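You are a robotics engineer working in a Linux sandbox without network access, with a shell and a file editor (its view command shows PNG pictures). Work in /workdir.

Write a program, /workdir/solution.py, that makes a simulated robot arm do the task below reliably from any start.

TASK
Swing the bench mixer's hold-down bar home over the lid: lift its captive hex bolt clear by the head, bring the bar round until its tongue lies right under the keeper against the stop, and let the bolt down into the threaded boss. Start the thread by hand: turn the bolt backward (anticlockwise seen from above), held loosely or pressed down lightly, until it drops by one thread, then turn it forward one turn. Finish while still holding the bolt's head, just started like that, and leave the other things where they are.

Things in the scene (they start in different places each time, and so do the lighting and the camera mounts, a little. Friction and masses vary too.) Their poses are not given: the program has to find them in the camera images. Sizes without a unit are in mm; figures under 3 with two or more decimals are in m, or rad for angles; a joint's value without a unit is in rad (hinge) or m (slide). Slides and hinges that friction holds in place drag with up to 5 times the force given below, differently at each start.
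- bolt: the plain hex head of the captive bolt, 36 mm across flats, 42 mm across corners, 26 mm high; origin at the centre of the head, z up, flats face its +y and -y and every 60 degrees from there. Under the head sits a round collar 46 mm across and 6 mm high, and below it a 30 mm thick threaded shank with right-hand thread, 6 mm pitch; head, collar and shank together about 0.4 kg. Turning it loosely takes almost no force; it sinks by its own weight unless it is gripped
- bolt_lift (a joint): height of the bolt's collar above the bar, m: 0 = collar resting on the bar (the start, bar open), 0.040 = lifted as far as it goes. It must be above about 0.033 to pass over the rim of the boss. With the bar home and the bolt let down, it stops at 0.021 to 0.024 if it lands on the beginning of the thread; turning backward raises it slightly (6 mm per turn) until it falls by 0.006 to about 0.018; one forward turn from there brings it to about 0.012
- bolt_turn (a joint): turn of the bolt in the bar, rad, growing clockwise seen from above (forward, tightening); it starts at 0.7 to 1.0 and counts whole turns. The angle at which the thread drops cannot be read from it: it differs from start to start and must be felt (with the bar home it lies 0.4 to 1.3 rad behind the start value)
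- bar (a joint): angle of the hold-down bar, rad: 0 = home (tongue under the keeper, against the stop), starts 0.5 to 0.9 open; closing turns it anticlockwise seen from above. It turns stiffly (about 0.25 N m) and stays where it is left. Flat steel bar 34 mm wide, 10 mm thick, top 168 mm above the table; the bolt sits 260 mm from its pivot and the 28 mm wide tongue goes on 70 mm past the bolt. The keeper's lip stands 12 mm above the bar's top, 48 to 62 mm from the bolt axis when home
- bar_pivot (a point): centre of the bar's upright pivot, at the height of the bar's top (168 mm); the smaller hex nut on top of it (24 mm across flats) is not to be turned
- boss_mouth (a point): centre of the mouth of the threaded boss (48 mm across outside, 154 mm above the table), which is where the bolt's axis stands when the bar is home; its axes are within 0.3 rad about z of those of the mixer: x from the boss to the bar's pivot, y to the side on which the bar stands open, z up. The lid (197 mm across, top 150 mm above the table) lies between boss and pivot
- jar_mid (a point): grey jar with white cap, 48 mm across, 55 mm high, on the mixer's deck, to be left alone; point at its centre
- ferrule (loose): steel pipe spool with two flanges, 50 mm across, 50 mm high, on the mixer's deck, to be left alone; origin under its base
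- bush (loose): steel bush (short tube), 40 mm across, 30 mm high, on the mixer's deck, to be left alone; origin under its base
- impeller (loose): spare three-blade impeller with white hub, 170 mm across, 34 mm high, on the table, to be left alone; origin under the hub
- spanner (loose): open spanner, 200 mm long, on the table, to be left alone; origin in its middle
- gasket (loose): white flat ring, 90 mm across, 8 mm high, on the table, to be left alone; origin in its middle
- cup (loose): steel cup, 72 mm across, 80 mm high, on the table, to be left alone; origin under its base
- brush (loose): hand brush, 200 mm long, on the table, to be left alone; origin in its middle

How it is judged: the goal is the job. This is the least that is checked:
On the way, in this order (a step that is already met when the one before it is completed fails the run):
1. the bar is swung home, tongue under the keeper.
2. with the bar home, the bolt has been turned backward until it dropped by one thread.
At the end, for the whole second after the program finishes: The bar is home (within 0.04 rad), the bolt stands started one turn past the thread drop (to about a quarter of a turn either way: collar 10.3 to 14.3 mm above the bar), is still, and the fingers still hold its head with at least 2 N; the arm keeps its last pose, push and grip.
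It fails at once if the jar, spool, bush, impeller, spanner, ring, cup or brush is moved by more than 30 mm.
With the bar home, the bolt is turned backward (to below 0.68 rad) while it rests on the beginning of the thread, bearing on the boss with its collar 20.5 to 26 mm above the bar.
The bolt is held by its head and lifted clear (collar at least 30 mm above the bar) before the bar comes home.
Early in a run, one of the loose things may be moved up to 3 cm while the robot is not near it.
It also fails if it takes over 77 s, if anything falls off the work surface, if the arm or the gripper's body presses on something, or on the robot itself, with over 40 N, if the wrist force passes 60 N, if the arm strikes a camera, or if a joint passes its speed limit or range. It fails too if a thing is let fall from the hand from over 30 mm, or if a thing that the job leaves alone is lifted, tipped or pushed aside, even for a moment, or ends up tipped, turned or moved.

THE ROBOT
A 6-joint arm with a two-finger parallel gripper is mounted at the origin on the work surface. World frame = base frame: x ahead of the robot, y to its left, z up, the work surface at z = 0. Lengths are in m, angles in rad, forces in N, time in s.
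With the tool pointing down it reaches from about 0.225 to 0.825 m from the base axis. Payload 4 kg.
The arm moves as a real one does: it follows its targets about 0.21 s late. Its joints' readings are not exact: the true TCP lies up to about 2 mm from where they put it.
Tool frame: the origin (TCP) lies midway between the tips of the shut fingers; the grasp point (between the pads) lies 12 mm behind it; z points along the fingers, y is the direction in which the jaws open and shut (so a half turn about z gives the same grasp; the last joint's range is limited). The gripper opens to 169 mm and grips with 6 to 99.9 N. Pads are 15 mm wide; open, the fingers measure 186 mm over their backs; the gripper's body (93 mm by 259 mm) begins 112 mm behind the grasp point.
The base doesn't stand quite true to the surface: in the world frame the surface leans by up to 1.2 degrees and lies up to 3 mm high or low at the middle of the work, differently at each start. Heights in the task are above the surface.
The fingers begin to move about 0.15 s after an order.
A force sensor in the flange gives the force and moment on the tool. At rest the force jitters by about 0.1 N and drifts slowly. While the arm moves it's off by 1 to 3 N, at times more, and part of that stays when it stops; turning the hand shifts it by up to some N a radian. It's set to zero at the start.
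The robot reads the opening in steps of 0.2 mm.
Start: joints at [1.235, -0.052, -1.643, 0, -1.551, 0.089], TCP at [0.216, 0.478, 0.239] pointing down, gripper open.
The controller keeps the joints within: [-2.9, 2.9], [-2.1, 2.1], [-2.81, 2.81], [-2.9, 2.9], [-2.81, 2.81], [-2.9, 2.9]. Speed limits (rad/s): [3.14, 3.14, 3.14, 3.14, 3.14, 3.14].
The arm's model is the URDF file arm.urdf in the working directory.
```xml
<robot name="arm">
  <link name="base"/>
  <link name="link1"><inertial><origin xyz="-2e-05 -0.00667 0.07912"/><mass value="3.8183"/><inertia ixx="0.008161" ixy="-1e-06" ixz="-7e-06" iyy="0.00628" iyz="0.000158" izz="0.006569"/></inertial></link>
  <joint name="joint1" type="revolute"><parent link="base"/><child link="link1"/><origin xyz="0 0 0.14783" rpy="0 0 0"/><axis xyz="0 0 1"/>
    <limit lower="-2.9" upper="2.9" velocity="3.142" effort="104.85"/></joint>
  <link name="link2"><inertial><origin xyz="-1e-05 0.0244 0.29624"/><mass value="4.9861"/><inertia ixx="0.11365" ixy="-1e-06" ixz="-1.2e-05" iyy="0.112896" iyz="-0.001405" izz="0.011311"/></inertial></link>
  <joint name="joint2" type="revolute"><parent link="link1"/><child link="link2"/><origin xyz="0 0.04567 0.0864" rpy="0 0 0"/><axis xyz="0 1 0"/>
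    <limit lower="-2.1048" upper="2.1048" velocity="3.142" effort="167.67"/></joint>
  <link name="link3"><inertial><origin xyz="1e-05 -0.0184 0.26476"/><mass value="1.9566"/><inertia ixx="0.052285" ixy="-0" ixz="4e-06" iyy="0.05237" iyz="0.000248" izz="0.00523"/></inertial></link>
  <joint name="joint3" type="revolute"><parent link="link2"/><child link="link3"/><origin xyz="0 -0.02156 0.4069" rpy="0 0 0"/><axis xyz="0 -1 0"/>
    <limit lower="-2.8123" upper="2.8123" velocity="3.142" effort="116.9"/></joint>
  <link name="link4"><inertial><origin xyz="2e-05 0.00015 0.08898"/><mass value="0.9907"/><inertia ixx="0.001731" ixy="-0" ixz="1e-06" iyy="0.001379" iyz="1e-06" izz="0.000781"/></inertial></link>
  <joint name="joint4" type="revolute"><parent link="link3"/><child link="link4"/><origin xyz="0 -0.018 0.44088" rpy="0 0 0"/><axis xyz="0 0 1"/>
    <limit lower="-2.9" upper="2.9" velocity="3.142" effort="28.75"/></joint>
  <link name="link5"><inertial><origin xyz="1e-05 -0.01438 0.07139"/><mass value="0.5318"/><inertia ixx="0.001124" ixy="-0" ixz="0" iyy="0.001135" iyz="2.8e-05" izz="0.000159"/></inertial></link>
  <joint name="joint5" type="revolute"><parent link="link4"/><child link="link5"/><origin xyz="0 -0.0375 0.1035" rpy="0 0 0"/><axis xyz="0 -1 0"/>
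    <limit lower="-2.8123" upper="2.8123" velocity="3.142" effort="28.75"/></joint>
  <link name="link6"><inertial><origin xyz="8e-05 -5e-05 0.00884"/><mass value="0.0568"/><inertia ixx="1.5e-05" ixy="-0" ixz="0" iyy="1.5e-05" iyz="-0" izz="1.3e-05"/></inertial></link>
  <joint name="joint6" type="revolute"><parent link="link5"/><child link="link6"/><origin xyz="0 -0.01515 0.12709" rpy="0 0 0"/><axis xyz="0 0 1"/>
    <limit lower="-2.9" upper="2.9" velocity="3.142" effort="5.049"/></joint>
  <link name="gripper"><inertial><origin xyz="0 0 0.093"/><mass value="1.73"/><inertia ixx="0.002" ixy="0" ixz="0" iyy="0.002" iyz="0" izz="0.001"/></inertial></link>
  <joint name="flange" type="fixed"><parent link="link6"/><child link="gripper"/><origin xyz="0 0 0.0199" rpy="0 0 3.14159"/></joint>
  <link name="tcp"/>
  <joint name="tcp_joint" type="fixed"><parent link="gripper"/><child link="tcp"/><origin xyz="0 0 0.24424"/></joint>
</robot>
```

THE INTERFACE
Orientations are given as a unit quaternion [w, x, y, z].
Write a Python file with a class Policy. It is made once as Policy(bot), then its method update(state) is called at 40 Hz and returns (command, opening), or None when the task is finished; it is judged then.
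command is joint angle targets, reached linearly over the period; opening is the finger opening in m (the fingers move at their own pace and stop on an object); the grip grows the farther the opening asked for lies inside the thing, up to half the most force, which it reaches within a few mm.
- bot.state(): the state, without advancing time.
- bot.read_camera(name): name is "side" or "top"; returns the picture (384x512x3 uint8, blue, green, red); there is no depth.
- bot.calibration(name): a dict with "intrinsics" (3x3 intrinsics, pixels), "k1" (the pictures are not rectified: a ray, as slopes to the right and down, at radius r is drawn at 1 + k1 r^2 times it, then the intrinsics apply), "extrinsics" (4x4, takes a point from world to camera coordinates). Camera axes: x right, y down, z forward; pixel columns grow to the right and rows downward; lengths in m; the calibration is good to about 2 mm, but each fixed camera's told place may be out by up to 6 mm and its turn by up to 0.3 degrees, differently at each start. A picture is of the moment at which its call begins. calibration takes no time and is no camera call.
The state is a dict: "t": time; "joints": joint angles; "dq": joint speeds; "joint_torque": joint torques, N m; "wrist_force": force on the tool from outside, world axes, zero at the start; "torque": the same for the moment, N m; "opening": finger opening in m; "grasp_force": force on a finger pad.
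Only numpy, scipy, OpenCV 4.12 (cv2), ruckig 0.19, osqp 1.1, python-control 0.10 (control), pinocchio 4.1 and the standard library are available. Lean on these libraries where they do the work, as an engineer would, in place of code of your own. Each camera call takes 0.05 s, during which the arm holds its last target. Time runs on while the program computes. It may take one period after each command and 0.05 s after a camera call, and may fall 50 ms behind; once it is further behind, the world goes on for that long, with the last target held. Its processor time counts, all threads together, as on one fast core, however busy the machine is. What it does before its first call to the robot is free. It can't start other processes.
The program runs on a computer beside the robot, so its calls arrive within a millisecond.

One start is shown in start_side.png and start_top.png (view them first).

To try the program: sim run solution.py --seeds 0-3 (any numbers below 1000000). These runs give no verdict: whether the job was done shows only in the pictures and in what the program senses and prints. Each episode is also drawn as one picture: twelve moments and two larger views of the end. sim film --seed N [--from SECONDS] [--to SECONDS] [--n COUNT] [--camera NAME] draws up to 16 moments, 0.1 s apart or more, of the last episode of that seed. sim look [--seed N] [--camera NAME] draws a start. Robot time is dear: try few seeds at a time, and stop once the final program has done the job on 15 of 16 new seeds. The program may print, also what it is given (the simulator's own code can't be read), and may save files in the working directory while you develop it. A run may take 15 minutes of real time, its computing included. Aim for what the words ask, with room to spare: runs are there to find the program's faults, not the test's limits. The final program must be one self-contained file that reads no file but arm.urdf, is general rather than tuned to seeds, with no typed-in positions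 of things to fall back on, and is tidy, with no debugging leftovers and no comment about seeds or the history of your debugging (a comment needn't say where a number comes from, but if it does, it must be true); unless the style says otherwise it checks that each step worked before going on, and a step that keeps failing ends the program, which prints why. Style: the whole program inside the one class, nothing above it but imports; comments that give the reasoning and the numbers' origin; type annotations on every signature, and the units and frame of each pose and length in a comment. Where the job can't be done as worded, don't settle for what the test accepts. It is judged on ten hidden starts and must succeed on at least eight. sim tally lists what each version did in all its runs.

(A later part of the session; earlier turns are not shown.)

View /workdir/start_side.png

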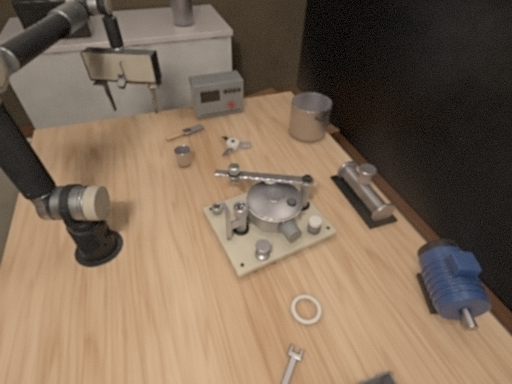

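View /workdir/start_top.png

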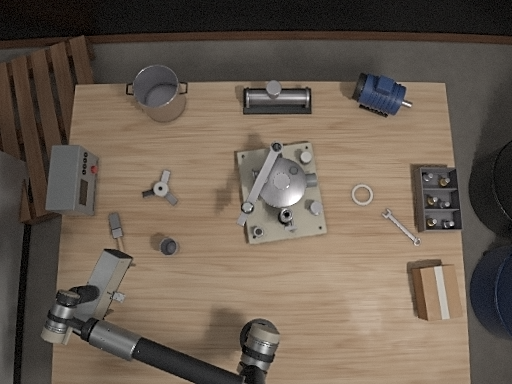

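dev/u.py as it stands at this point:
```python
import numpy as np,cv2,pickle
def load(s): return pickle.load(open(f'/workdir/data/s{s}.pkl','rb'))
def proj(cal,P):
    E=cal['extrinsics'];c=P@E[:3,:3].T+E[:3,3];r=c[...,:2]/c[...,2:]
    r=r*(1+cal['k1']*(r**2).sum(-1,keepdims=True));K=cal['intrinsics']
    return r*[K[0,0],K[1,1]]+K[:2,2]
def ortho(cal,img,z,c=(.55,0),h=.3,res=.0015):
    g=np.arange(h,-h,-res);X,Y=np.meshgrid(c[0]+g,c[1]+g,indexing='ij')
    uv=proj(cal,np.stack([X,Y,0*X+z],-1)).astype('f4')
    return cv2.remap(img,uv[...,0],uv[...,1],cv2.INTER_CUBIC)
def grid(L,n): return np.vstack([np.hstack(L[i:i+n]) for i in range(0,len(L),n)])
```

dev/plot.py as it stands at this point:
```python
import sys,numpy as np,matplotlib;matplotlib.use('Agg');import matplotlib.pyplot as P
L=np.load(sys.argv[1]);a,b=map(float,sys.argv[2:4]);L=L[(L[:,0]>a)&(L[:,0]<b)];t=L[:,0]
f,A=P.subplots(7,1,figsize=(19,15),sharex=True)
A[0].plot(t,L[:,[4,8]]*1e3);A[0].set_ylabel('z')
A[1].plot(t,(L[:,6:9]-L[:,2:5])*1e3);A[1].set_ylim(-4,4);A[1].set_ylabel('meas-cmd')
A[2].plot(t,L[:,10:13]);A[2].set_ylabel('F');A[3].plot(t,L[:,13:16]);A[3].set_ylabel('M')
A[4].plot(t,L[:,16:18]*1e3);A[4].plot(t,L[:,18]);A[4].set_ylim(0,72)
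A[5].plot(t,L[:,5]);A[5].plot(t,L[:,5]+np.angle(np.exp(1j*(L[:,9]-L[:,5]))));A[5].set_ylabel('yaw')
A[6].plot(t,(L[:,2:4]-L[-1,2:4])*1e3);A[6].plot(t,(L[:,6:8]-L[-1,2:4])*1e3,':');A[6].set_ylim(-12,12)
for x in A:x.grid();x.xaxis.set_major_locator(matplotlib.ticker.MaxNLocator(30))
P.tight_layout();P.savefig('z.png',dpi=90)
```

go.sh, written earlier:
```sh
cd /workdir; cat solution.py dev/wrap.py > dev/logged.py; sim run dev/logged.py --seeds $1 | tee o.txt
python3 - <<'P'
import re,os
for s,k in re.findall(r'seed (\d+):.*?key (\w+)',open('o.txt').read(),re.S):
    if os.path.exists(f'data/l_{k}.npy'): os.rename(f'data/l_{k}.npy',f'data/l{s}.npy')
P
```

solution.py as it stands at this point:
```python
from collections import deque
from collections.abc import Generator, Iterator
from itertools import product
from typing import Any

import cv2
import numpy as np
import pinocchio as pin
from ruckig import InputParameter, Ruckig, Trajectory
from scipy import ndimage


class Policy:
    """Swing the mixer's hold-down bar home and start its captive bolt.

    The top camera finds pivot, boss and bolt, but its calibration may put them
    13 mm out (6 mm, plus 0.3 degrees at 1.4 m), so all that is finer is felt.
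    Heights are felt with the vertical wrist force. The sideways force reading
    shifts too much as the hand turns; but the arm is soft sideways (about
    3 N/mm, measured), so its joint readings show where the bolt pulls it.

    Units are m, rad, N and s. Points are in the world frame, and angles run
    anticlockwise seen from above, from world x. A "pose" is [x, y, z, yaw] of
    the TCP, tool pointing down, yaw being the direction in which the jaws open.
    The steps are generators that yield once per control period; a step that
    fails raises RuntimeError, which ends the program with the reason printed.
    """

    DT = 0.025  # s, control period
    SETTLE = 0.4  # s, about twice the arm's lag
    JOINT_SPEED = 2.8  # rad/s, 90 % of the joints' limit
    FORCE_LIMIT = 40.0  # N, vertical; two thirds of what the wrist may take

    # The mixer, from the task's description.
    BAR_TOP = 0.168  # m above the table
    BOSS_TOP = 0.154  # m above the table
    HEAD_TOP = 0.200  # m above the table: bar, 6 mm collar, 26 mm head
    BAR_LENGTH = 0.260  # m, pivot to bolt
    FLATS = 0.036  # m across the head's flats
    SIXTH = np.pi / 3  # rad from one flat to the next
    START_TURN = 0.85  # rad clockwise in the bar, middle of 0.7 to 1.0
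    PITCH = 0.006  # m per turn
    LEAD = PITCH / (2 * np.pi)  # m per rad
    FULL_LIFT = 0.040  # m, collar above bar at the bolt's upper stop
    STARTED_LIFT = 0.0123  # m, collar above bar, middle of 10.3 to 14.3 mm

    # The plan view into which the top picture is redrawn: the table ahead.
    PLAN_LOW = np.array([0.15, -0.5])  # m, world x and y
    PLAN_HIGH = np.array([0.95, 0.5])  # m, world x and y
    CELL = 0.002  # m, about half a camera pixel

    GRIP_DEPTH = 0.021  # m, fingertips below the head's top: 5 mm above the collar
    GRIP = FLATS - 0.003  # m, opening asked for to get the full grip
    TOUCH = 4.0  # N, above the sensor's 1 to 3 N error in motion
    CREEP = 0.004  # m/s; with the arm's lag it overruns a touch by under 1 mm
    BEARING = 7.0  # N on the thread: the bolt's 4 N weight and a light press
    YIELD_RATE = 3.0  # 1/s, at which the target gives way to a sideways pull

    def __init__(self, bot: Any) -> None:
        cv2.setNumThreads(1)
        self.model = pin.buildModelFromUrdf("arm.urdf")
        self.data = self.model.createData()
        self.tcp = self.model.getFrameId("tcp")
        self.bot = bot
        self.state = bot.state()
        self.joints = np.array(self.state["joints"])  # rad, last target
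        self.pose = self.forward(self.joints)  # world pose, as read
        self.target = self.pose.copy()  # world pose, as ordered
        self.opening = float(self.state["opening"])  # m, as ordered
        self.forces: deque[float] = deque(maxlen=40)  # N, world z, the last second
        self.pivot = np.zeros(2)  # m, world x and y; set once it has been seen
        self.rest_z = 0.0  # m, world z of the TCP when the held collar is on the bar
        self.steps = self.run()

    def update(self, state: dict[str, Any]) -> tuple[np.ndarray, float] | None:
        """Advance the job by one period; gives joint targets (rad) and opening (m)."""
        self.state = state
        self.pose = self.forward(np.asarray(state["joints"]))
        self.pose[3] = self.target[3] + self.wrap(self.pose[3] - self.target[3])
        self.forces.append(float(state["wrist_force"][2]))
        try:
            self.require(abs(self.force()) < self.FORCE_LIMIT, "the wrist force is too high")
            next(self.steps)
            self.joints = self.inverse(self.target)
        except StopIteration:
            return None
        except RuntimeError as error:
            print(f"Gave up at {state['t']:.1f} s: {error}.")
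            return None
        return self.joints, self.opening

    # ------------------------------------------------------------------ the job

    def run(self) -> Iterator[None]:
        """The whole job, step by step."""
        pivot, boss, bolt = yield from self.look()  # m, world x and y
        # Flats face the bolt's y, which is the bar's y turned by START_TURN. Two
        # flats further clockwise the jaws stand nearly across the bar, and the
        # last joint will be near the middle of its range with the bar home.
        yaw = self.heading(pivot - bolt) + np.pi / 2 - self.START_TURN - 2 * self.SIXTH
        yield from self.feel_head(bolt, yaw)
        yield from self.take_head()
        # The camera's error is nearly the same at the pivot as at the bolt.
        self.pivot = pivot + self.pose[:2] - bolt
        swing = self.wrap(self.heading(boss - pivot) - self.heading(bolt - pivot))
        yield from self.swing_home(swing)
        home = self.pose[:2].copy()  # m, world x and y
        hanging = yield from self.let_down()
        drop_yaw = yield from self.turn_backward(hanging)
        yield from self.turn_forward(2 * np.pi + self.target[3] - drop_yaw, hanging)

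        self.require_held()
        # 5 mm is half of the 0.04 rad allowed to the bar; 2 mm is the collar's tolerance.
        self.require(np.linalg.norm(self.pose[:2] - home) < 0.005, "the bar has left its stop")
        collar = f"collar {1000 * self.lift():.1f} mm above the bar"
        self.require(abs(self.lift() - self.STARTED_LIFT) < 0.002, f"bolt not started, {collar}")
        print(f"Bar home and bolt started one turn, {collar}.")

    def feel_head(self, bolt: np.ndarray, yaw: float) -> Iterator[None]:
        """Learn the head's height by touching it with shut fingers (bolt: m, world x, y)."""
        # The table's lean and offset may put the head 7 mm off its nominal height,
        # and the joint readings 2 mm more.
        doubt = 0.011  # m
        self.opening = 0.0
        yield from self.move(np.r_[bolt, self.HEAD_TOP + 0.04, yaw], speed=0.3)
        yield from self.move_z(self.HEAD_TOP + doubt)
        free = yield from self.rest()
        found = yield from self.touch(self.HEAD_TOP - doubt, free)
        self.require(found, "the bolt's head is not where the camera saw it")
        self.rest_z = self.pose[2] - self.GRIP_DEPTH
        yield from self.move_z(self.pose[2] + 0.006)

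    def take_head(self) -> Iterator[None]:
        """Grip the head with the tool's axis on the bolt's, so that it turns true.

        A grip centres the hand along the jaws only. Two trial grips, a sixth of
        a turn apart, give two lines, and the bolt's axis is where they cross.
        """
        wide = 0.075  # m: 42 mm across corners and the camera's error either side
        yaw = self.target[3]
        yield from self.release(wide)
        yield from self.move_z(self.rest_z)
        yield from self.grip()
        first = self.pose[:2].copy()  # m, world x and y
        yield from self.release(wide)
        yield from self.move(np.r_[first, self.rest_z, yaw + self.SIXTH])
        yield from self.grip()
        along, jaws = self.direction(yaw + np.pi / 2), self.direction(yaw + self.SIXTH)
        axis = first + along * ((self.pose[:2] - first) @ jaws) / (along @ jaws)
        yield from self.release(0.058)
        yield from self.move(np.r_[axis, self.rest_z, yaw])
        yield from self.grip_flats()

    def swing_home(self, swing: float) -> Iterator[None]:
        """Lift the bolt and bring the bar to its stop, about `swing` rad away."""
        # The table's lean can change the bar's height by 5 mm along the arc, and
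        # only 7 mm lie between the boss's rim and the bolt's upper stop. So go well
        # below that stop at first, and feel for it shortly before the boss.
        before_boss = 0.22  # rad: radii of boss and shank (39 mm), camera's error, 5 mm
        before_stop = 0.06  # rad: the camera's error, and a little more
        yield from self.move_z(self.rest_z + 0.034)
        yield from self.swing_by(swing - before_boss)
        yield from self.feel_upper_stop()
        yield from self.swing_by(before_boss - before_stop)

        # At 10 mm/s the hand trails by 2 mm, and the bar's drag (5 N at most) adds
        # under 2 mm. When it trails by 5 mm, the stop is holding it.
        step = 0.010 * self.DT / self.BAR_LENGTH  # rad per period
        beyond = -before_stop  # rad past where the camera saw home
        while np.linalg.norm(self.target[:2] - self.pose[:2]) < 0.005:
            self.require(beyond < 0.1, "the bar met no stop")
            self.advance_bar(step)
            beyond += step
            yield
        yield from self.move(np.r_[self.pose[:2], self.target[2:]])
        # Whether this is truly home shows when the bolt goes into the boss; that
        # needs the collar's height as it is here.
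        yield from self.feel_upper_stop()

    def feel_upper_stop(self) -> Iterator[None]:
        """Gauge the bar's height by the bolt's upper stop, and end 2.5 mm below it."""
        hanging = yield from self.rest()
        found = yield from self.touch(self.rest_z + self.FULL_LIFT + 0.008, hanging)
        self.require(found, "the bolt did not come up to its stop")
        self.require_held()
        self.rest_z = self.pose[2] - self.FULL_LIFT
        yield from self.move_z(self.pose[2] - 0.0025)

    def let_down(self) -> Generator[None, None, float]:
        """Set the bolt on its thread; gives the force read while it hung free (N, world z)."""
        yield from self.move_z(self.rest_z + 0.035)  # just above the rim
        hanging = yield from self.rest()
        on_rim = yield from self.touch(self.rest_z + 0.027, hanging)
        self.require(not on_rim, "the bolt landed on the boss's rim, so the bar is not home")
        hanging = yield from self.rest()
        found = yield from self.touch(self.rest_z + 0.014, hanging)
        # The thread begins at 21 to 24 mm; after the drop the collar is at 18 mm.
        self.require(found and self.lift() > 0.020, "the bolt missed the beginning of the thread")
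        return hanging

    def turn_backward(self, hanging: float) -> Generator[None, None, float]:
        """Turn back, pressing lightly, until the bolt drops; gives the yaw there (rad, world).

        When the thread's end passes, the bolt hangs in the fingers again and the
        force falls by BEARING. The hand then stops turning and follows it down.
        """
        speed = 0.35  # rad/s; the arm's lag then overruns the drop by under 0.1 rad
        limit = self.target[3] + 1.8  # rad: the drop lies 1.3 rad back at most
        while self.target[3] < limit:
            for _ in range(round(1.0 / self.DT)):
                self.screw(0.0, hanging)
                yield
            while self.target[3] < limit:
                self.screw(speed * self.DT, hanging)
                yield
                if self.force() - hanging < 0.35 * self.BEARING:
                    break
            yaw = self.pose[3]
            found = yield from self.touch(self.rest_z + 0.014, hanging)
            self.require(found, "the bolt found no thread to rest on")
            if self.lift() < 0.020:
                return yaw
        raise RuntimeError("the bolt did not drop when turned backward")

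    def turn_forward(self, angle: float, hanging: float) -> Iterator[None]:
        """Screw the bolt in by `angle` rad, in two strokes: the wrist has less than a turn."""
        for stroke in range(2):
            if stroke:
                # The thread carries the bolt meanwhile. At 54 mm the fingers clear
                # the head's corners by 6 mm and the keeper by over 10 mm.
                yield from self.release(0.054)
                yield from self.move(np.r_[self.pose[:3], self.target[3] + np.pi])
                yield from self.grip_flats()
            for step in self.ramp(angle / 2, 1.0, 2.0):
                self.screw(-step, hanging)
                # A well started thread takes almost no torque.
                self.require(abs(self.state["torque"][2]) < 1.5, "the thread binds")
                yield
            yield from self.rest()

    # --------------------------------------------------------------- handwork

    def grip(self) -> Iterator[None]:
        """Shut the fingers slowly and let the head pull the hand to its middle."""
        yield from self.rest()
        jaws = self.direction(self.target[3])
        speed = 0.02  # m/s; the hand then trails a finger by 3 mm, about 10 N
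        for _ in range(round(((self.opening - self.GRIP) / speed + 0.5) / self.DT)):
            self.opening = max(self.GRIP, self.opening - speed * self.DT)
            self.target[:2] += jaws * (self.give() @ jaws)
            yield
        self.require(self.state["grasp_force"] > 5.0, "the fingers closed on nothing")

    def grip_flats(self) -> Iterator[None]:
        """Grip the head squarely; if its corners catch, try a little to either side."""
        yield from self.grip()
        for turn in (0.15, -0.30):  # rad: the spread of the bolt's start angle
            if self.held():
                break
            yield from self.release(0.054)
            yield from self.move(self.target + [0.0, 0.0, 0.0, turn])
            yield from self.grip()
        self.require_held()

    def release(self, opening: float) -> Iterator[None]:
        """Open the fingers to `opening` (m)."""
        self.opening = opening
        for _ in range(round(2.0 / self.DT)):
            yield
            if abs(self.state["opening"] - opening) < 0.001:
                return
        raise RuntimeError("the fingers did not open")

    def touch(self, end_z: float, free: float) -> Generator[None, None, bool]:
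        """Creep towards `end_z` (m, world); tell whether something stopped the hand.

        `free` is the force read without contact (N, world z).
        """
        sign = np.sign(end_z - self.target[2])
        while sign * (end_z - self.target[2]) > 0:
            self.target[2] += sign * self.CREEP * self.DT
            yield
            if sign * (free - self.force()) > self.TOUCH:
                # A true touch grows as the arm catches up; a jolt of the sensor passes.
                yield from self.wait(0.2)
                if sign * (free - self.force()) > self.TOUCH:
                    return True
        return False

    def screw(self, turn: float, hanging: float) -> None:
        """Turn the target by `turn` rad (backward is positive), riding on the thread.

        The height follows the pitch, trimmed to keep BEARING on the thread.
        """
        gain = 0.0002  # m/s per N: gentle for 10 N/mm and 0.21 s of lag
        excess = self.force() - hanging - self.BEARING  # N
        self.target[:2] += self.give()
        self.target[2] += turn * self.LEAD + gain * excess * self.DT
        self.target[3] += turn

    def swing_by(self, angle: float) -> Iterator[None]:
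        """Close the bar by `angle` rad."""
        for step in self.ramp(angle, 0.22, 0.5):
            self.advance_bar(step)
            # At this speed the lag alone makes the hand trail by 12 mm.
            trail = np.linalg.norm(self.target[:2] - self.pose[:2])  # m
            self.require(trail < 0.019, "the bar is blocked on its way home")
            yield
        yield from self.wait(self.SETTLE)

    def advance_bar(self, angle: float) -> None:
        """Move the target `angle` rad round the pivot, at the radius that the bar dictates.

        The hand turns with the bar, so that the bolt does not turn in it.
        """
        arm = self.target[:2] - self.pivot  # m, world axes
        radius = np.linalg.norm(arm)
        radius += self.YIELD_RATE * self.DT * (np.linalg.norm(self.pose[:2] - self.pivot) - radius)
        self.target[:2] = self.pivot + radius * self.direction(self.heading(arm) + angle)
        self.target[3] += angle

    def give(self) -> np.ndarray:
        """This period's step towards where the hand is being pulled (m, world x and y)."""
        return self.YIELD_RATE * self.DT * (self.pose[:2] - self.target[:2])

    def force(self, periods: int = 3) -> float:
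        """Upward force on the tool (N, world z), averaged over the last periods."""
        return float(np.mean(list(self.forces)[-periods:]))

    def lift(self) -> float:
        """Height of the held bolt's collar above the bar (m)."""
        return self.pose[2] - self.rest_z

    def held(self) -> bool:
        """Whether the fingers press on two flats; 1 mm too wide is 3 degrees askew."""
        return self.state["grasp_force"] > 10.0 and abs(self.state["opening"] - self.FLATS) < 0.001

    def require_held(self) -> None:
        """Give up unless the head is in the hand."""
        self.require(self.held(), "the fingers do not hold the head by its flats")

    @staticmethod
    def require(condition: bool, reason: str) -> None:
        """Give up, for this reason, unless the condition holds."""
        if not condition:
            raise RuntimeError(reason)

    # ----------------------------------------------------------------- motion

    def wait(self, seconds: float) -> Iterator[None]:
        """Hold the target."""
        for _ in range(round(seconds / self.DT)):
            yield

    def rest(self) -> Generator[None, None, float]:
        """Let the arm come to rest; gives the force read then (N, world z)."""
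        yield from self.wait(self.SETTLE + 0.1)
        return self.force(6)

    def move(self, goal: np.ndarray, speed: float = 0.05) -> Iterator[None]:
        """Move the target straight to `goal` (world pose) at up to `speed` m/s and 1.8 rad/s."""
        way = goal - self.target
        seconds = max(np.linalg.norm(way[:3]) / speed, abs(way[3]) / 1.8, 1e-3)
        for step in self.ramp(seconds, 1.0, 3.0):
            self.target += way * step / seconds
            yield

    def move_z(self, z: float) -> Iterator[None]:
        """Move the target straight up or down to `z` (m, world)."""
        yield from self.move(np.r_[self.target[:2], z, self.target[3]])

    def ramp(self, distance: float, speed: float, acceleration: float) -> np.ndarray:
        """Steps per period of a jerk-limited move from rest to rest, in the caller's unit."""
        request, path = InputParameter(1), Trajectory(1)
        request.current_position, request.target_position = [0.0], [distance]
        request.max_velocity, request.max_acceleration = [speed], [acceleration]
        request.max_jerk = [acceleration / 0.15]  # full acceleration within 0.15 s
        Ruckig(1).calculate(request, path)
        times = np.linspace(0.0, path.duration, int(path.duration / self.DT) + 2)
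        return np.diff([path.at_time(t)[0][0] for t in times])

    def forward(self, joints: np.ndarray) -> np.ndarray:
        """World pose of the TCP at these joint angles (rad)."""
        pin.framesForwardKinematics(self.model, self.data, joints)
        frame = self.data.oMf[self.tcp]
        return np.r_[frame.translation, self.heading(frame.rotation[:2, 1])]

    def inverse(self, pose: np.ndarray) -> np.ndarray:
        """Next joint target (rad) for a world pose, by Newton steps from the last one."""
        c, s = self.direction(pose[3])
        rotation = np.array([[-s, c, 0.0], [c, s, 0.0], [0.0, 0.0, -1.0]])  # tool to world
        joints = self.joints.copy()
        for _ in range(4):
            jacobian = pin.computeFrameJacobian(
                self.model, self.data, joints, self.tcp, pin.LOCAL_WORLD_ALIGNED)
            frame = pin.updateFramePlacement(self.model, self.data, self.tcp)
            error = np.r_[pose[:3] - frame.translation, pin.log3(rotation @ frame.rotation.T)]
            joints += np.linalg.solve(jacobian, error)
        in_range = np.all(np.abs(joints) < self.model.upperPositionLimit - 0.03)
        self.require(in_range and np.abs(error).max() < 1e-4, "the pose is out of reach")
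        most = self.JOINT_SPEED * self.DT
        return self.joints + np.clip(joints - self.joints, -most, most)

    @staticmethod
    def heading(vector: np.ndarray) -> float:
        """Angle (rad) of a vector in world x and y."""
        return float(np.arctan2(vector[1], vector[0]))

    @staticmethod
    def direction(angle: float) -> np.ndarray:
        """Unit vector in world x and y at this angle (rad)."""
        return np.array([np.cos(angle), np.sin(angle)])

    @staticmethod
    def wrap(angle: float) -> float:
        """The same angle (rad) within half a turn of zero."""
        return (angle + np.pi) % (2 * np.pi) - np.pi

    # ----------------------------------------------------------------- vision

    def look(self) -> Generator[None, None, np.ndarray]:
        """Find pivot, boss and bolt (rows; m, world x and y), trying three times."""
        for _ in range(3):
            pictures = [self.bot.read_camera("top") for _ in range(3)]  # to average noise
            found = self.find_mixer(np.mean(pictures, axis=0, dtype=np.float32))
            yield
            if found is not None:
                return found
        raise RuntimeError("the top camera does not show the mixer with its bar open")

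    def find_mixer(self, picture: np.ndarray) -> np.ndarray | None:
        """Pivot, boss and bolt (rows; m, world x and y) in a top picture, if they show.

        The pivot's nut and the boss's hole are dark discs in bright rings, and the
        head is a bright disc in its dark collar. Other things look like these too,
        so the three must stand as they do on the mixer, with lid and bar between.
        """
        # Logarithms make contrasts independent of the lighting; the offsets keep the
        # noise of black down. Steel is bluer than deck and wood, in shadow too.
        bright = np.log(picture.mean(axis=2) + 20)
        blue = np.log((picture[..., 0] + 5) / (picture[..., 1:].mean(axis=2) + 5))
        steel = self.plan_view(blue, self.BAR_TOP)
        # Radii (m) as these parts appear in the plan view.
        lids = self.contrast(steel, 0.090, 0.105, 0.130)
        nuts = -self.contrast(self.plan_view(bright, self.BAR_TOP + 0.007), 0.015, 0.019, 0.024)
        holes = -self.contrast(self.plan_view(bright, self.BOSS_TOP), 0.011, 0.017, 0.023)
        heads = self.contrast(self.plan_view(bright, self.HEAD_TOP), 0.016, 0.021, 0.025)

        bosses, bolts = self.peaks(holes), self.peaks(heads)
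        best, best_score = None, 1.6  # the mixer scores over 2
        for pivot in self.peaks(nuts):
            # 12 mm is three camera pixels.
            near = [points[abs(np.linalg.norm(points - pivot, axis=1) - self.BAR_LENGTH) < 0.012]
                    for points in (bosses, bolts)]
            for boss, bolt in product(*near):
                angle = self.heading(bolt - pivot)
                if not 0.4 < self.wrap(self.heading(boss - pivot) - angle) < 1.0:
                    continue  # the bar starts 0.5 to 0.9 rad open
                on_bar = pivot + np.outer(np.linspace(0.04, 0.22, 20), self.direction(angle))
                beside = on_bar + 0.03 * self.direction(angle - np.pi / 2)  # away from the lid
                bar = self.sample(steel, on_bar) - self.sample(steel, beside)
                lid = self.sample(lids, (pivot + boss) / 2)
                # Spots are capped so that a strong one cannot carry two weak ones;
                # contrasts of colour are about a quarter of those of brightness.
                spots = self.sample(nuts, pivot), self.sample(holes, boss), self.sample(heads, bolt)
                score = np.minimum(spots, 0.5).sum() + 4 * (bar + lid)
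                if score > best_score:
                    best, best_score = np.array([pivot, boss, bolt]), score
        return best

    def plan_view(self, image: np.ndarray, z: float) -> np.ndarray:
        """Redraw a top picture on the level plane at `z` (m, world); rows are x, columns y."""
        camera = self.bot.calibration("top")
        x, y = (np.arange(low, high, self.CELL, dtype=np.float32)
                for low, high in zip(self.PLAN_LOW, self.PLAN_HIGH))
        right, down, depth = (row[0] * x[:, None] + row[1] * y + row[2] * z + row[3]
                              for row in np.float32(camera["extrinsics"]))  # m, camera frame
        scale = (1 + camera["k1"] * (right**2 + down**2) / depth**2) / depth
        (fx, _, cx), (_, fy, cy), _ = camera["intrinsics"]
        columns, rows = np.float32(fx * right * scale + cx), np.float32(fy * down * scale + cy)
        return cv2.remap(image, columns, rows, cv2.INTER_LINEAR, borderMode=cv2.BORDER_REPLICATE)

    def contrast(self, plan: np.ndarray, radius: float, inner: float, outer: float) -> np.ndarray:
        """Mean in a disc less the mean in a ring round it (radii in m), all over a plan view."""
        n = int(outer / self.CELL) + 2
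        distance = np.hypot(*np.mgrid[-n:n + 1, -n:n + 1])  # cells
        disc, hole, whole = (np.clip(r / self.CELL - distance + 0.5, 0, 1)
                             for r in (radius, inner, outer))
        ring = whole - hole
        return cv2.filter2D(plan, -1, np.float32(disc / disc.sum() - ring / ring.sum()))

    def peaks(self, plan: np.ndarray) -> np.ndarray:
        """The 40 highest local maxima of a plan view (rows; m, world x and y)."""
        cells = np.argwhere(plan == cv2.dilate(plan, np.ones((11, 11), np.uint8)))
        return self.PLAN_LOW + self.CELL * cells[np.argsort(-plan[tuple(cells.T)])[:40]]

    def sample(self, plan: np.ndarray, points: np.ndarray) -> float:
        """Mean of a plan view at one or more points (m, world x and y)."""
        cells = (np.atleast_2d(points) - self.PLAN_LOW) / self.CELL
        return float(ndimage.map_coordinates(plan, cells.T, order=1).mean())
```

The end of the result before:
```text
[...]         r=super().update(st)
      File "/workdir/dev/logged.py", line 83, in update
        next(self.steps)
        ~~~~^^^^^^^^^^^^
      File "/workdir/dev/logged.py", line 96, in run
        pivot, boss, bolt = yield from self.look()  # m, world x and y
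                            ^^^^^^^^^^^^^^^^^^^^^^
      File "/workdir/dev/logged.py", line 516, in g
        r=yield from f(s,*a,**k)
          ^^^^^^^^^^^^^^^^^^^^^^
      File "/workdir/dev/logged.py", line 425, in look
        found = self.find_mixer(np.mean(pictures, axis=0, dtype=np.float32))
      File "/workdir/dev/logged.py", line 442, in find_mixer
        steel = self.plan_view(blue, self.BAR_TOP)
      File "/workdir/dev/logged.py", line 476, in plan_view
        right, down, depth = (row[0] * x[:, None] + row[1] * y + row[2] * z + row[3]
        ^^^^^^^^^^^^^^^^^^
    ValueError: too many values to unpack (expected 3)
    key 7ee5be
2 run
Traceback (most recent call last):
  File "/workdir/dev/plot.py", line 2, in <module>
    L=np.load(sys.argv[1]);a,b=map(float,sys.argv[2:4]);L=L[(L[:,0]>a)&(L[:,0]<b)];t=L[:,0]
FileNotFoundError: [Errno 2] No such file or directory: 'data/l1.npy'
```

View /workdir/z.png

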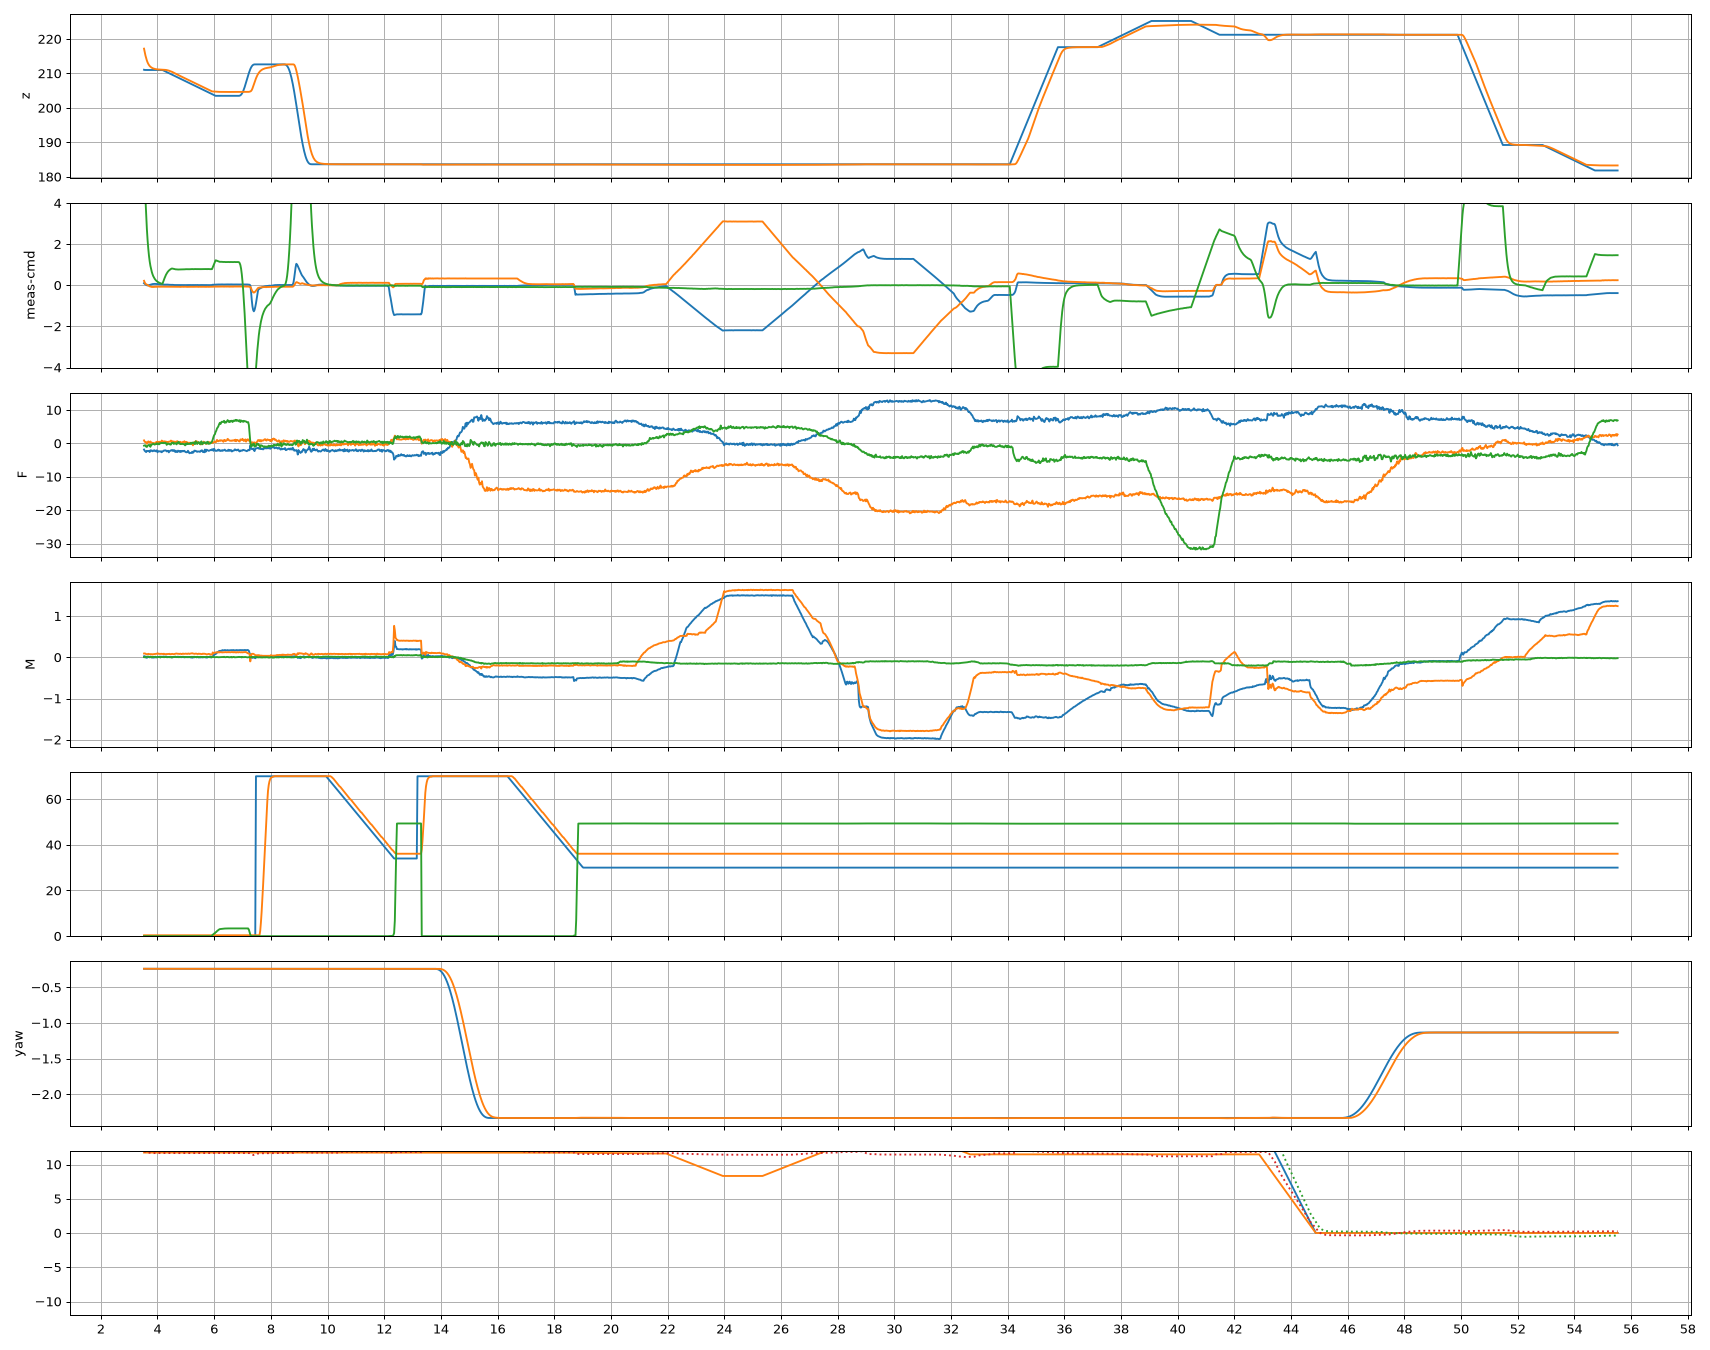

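```bash
cd /workdir; sed -i 's/np.float32(camera\["extrinsics"\]))/np.float32(camera["extrinsics"])[:3])/' solution.py
cat > dev/off.py <<'E'
import sys;sys.path[:0]=['.','dev']
from u import *;from solution import Policy
for s in range(16):
    d=load(s)
    class B:
        state=lambda _:d['state'];calibration=lambda _,n:d[n]['cal']
    print(s,Policy(B()).find_mixer(np.mean(d['top']['img'],0,dtype='f4')).round(3).tolist())
E
python3 dev/off.py && bash dev/go.sh 0-1; python3 dev/plot.py data/l1.npy 3 77
```

View /workdir/z.png

```text
0 [[0.75, -0.13], [0.496, -0.064], [0.6, 0.084]]
1 [[0.736, 0.052], [0.48, -0.006], [0.51, 0.182]]
2 [[0.73, -0.124], [0.476, -0.066], [0.6, 0.106]]
3 [[0.712, -0.104], [0.454, -0.112], [0.528, 0.082]]
4 [[0.76, -0.086], [0.506, -0.032], [0.616, 0.13]]
5 [[0.754, -0.03], [0.498, 0.002], [0.57, 0.154]]
6 [[0.742, -0.096], [0.482, -0.08], [0.54, 0.068]]
7 [[0.744, -0.018], [0.488, 0.018], [0.552, 0.156]]
8 [[0.73, 0.034], [0.472, -0.004], [0.536, 0.206]]
9 [[0.77, -0.074], [0.512, -0.108], [0.542, 0.054]]
10 [[0.766, -0.132], [0.51, -0.084], [0.626, 0.088]]
11 [[0.704, -0.088], [0.452, -0.03], [0.512, 0.086]]
12 [[0.722, -0.002], [0.466, 0.038], [0.544, 0.186]]
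13 [[0.768, -0.018], [0.51, 0.016], [0.602, 0.184]]
14 [[0.754, -0.052], [0.498, -0.1], [0.514, 0.048]]
15 [[0.744, -0.036], [0.494, 0.02], [0.586, 0.166]]
seed 0: ran (47.53 s, 0.06 s of it while the program computed)
  peaks (forces smoothed over 0.04 s; joint_speed as a share of its limit): {'wrist_N': 26.67, 'joint_speed': 0.53}
  printed:
    key f35ce3
      0.2 look            xyz [214.3 478.9 237.2] yaw -0.42 q6 0.09 lift 237.2 op 169.2 Fz -0.1 [[0.75, -0.13], [0.496, -0.064], [0.6, 0.084]]
      6.9 feel_head       xyz [598.8  83.7 206.4] yaw -2.33 q6 0.98 lift 22.8 op 0.4 Fz -0.3 
     11.6 grip            xyz [599.1  83.9 183.4] yaw -2.33 q6 0.98 lift -0.2 op 36.1 Fz 3.3 
     16.2 grip            xyz [598.8  84.5 183.5] yaw -1.29 q6 -0.07 lift -0.1 op 36.1 Fz -0.0 
     19.9 grip            xyz [598.5  84.5 183.5] yaw -2.33 q6 0.98 lift -0.1 op 36.1 Fz -0.3 
     27.1 feel_upper_stop xyz [515.  -10.2 222.7] yaw -1.85 q6 0.35 lift 40.1 op 36.1 Fz -18.5 
     34.4 feel_upper_stop xyz [492.9 -68.7 222.2] yaw -1.59 q6 -0.03 lift 40.1 op 36.1 Fz -24.5 
     40.9 let_down        xyz [493.1 -68.6 204.8] yaw -1.59 q6 -0.03 lift 22.7 op 36.1 Fz 4.4 -3.037
    Gave up at 46.2 s: the bolt found no thread to rest on.
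seed 1: ran (48.35 s, 0.05 s of it while the program computed)
  peaks (forces smoothed over 0.04 s; joint_speed as a share of its limit): {'wrist_N': 32.91, 'joint_speed': 0.53}
  printed:
    key 7ee5be
      0.2 look            xyz [214.3 479.1 237. ] yaw -0.42 q6 0.09 lift 237.0 op 169.2 Fz -0.1 [[0.736, 0.052], [0.48, -0.006], [0.51, 0.182]]
      7.2 feel_head       xyz [509.  181.5 203.6] yaw -1.90 q6 0.75 lift 22.9 op 0.4 Fz 0.4 
     11.9 grip            xyz [510.4 179.4 180.3] yaw -1.90 q6 0.75 lift -0.3 op 35.9 Fz 0.2 
     16.5 grip            xyz [515.8 173.6 180.8] yaw -0.85 q6 -0.31 lift 0.1 op 36.1 Fz -2.2 
     20.1 grip            xyz [519.2 175.8 180.7] yaw -1.90 q6 0.74 lift 0.0 op 35.9 Fz -0.4 
     28.0 feel_upper_stop xyz [482.3  45.1 221.6] yaw -1.37 q6 -0.01 lift 40.0 op 35.9 Fz -17.5 
     35.5 feel_upper_stop xyz [488.7 -16.7 221.8] yaw -1.11 q6 -0.40 lift 40.2 op 35.9 Fz -27.8 
     42.4 let_down        xyz [488.6 -16.7 204.4] yaw -1.11 q6 -0.40 lift 22.7 op 35.9 Fz 3.6 -3.146
    Gave up at 47.0 s: the bolt found no thread to rest on.
seed 0 drawn, picture: /workdir/pics/film_21_0.png
seed 1 drawn, picture: /workdir/pics/film_21_1.png
2 run
```

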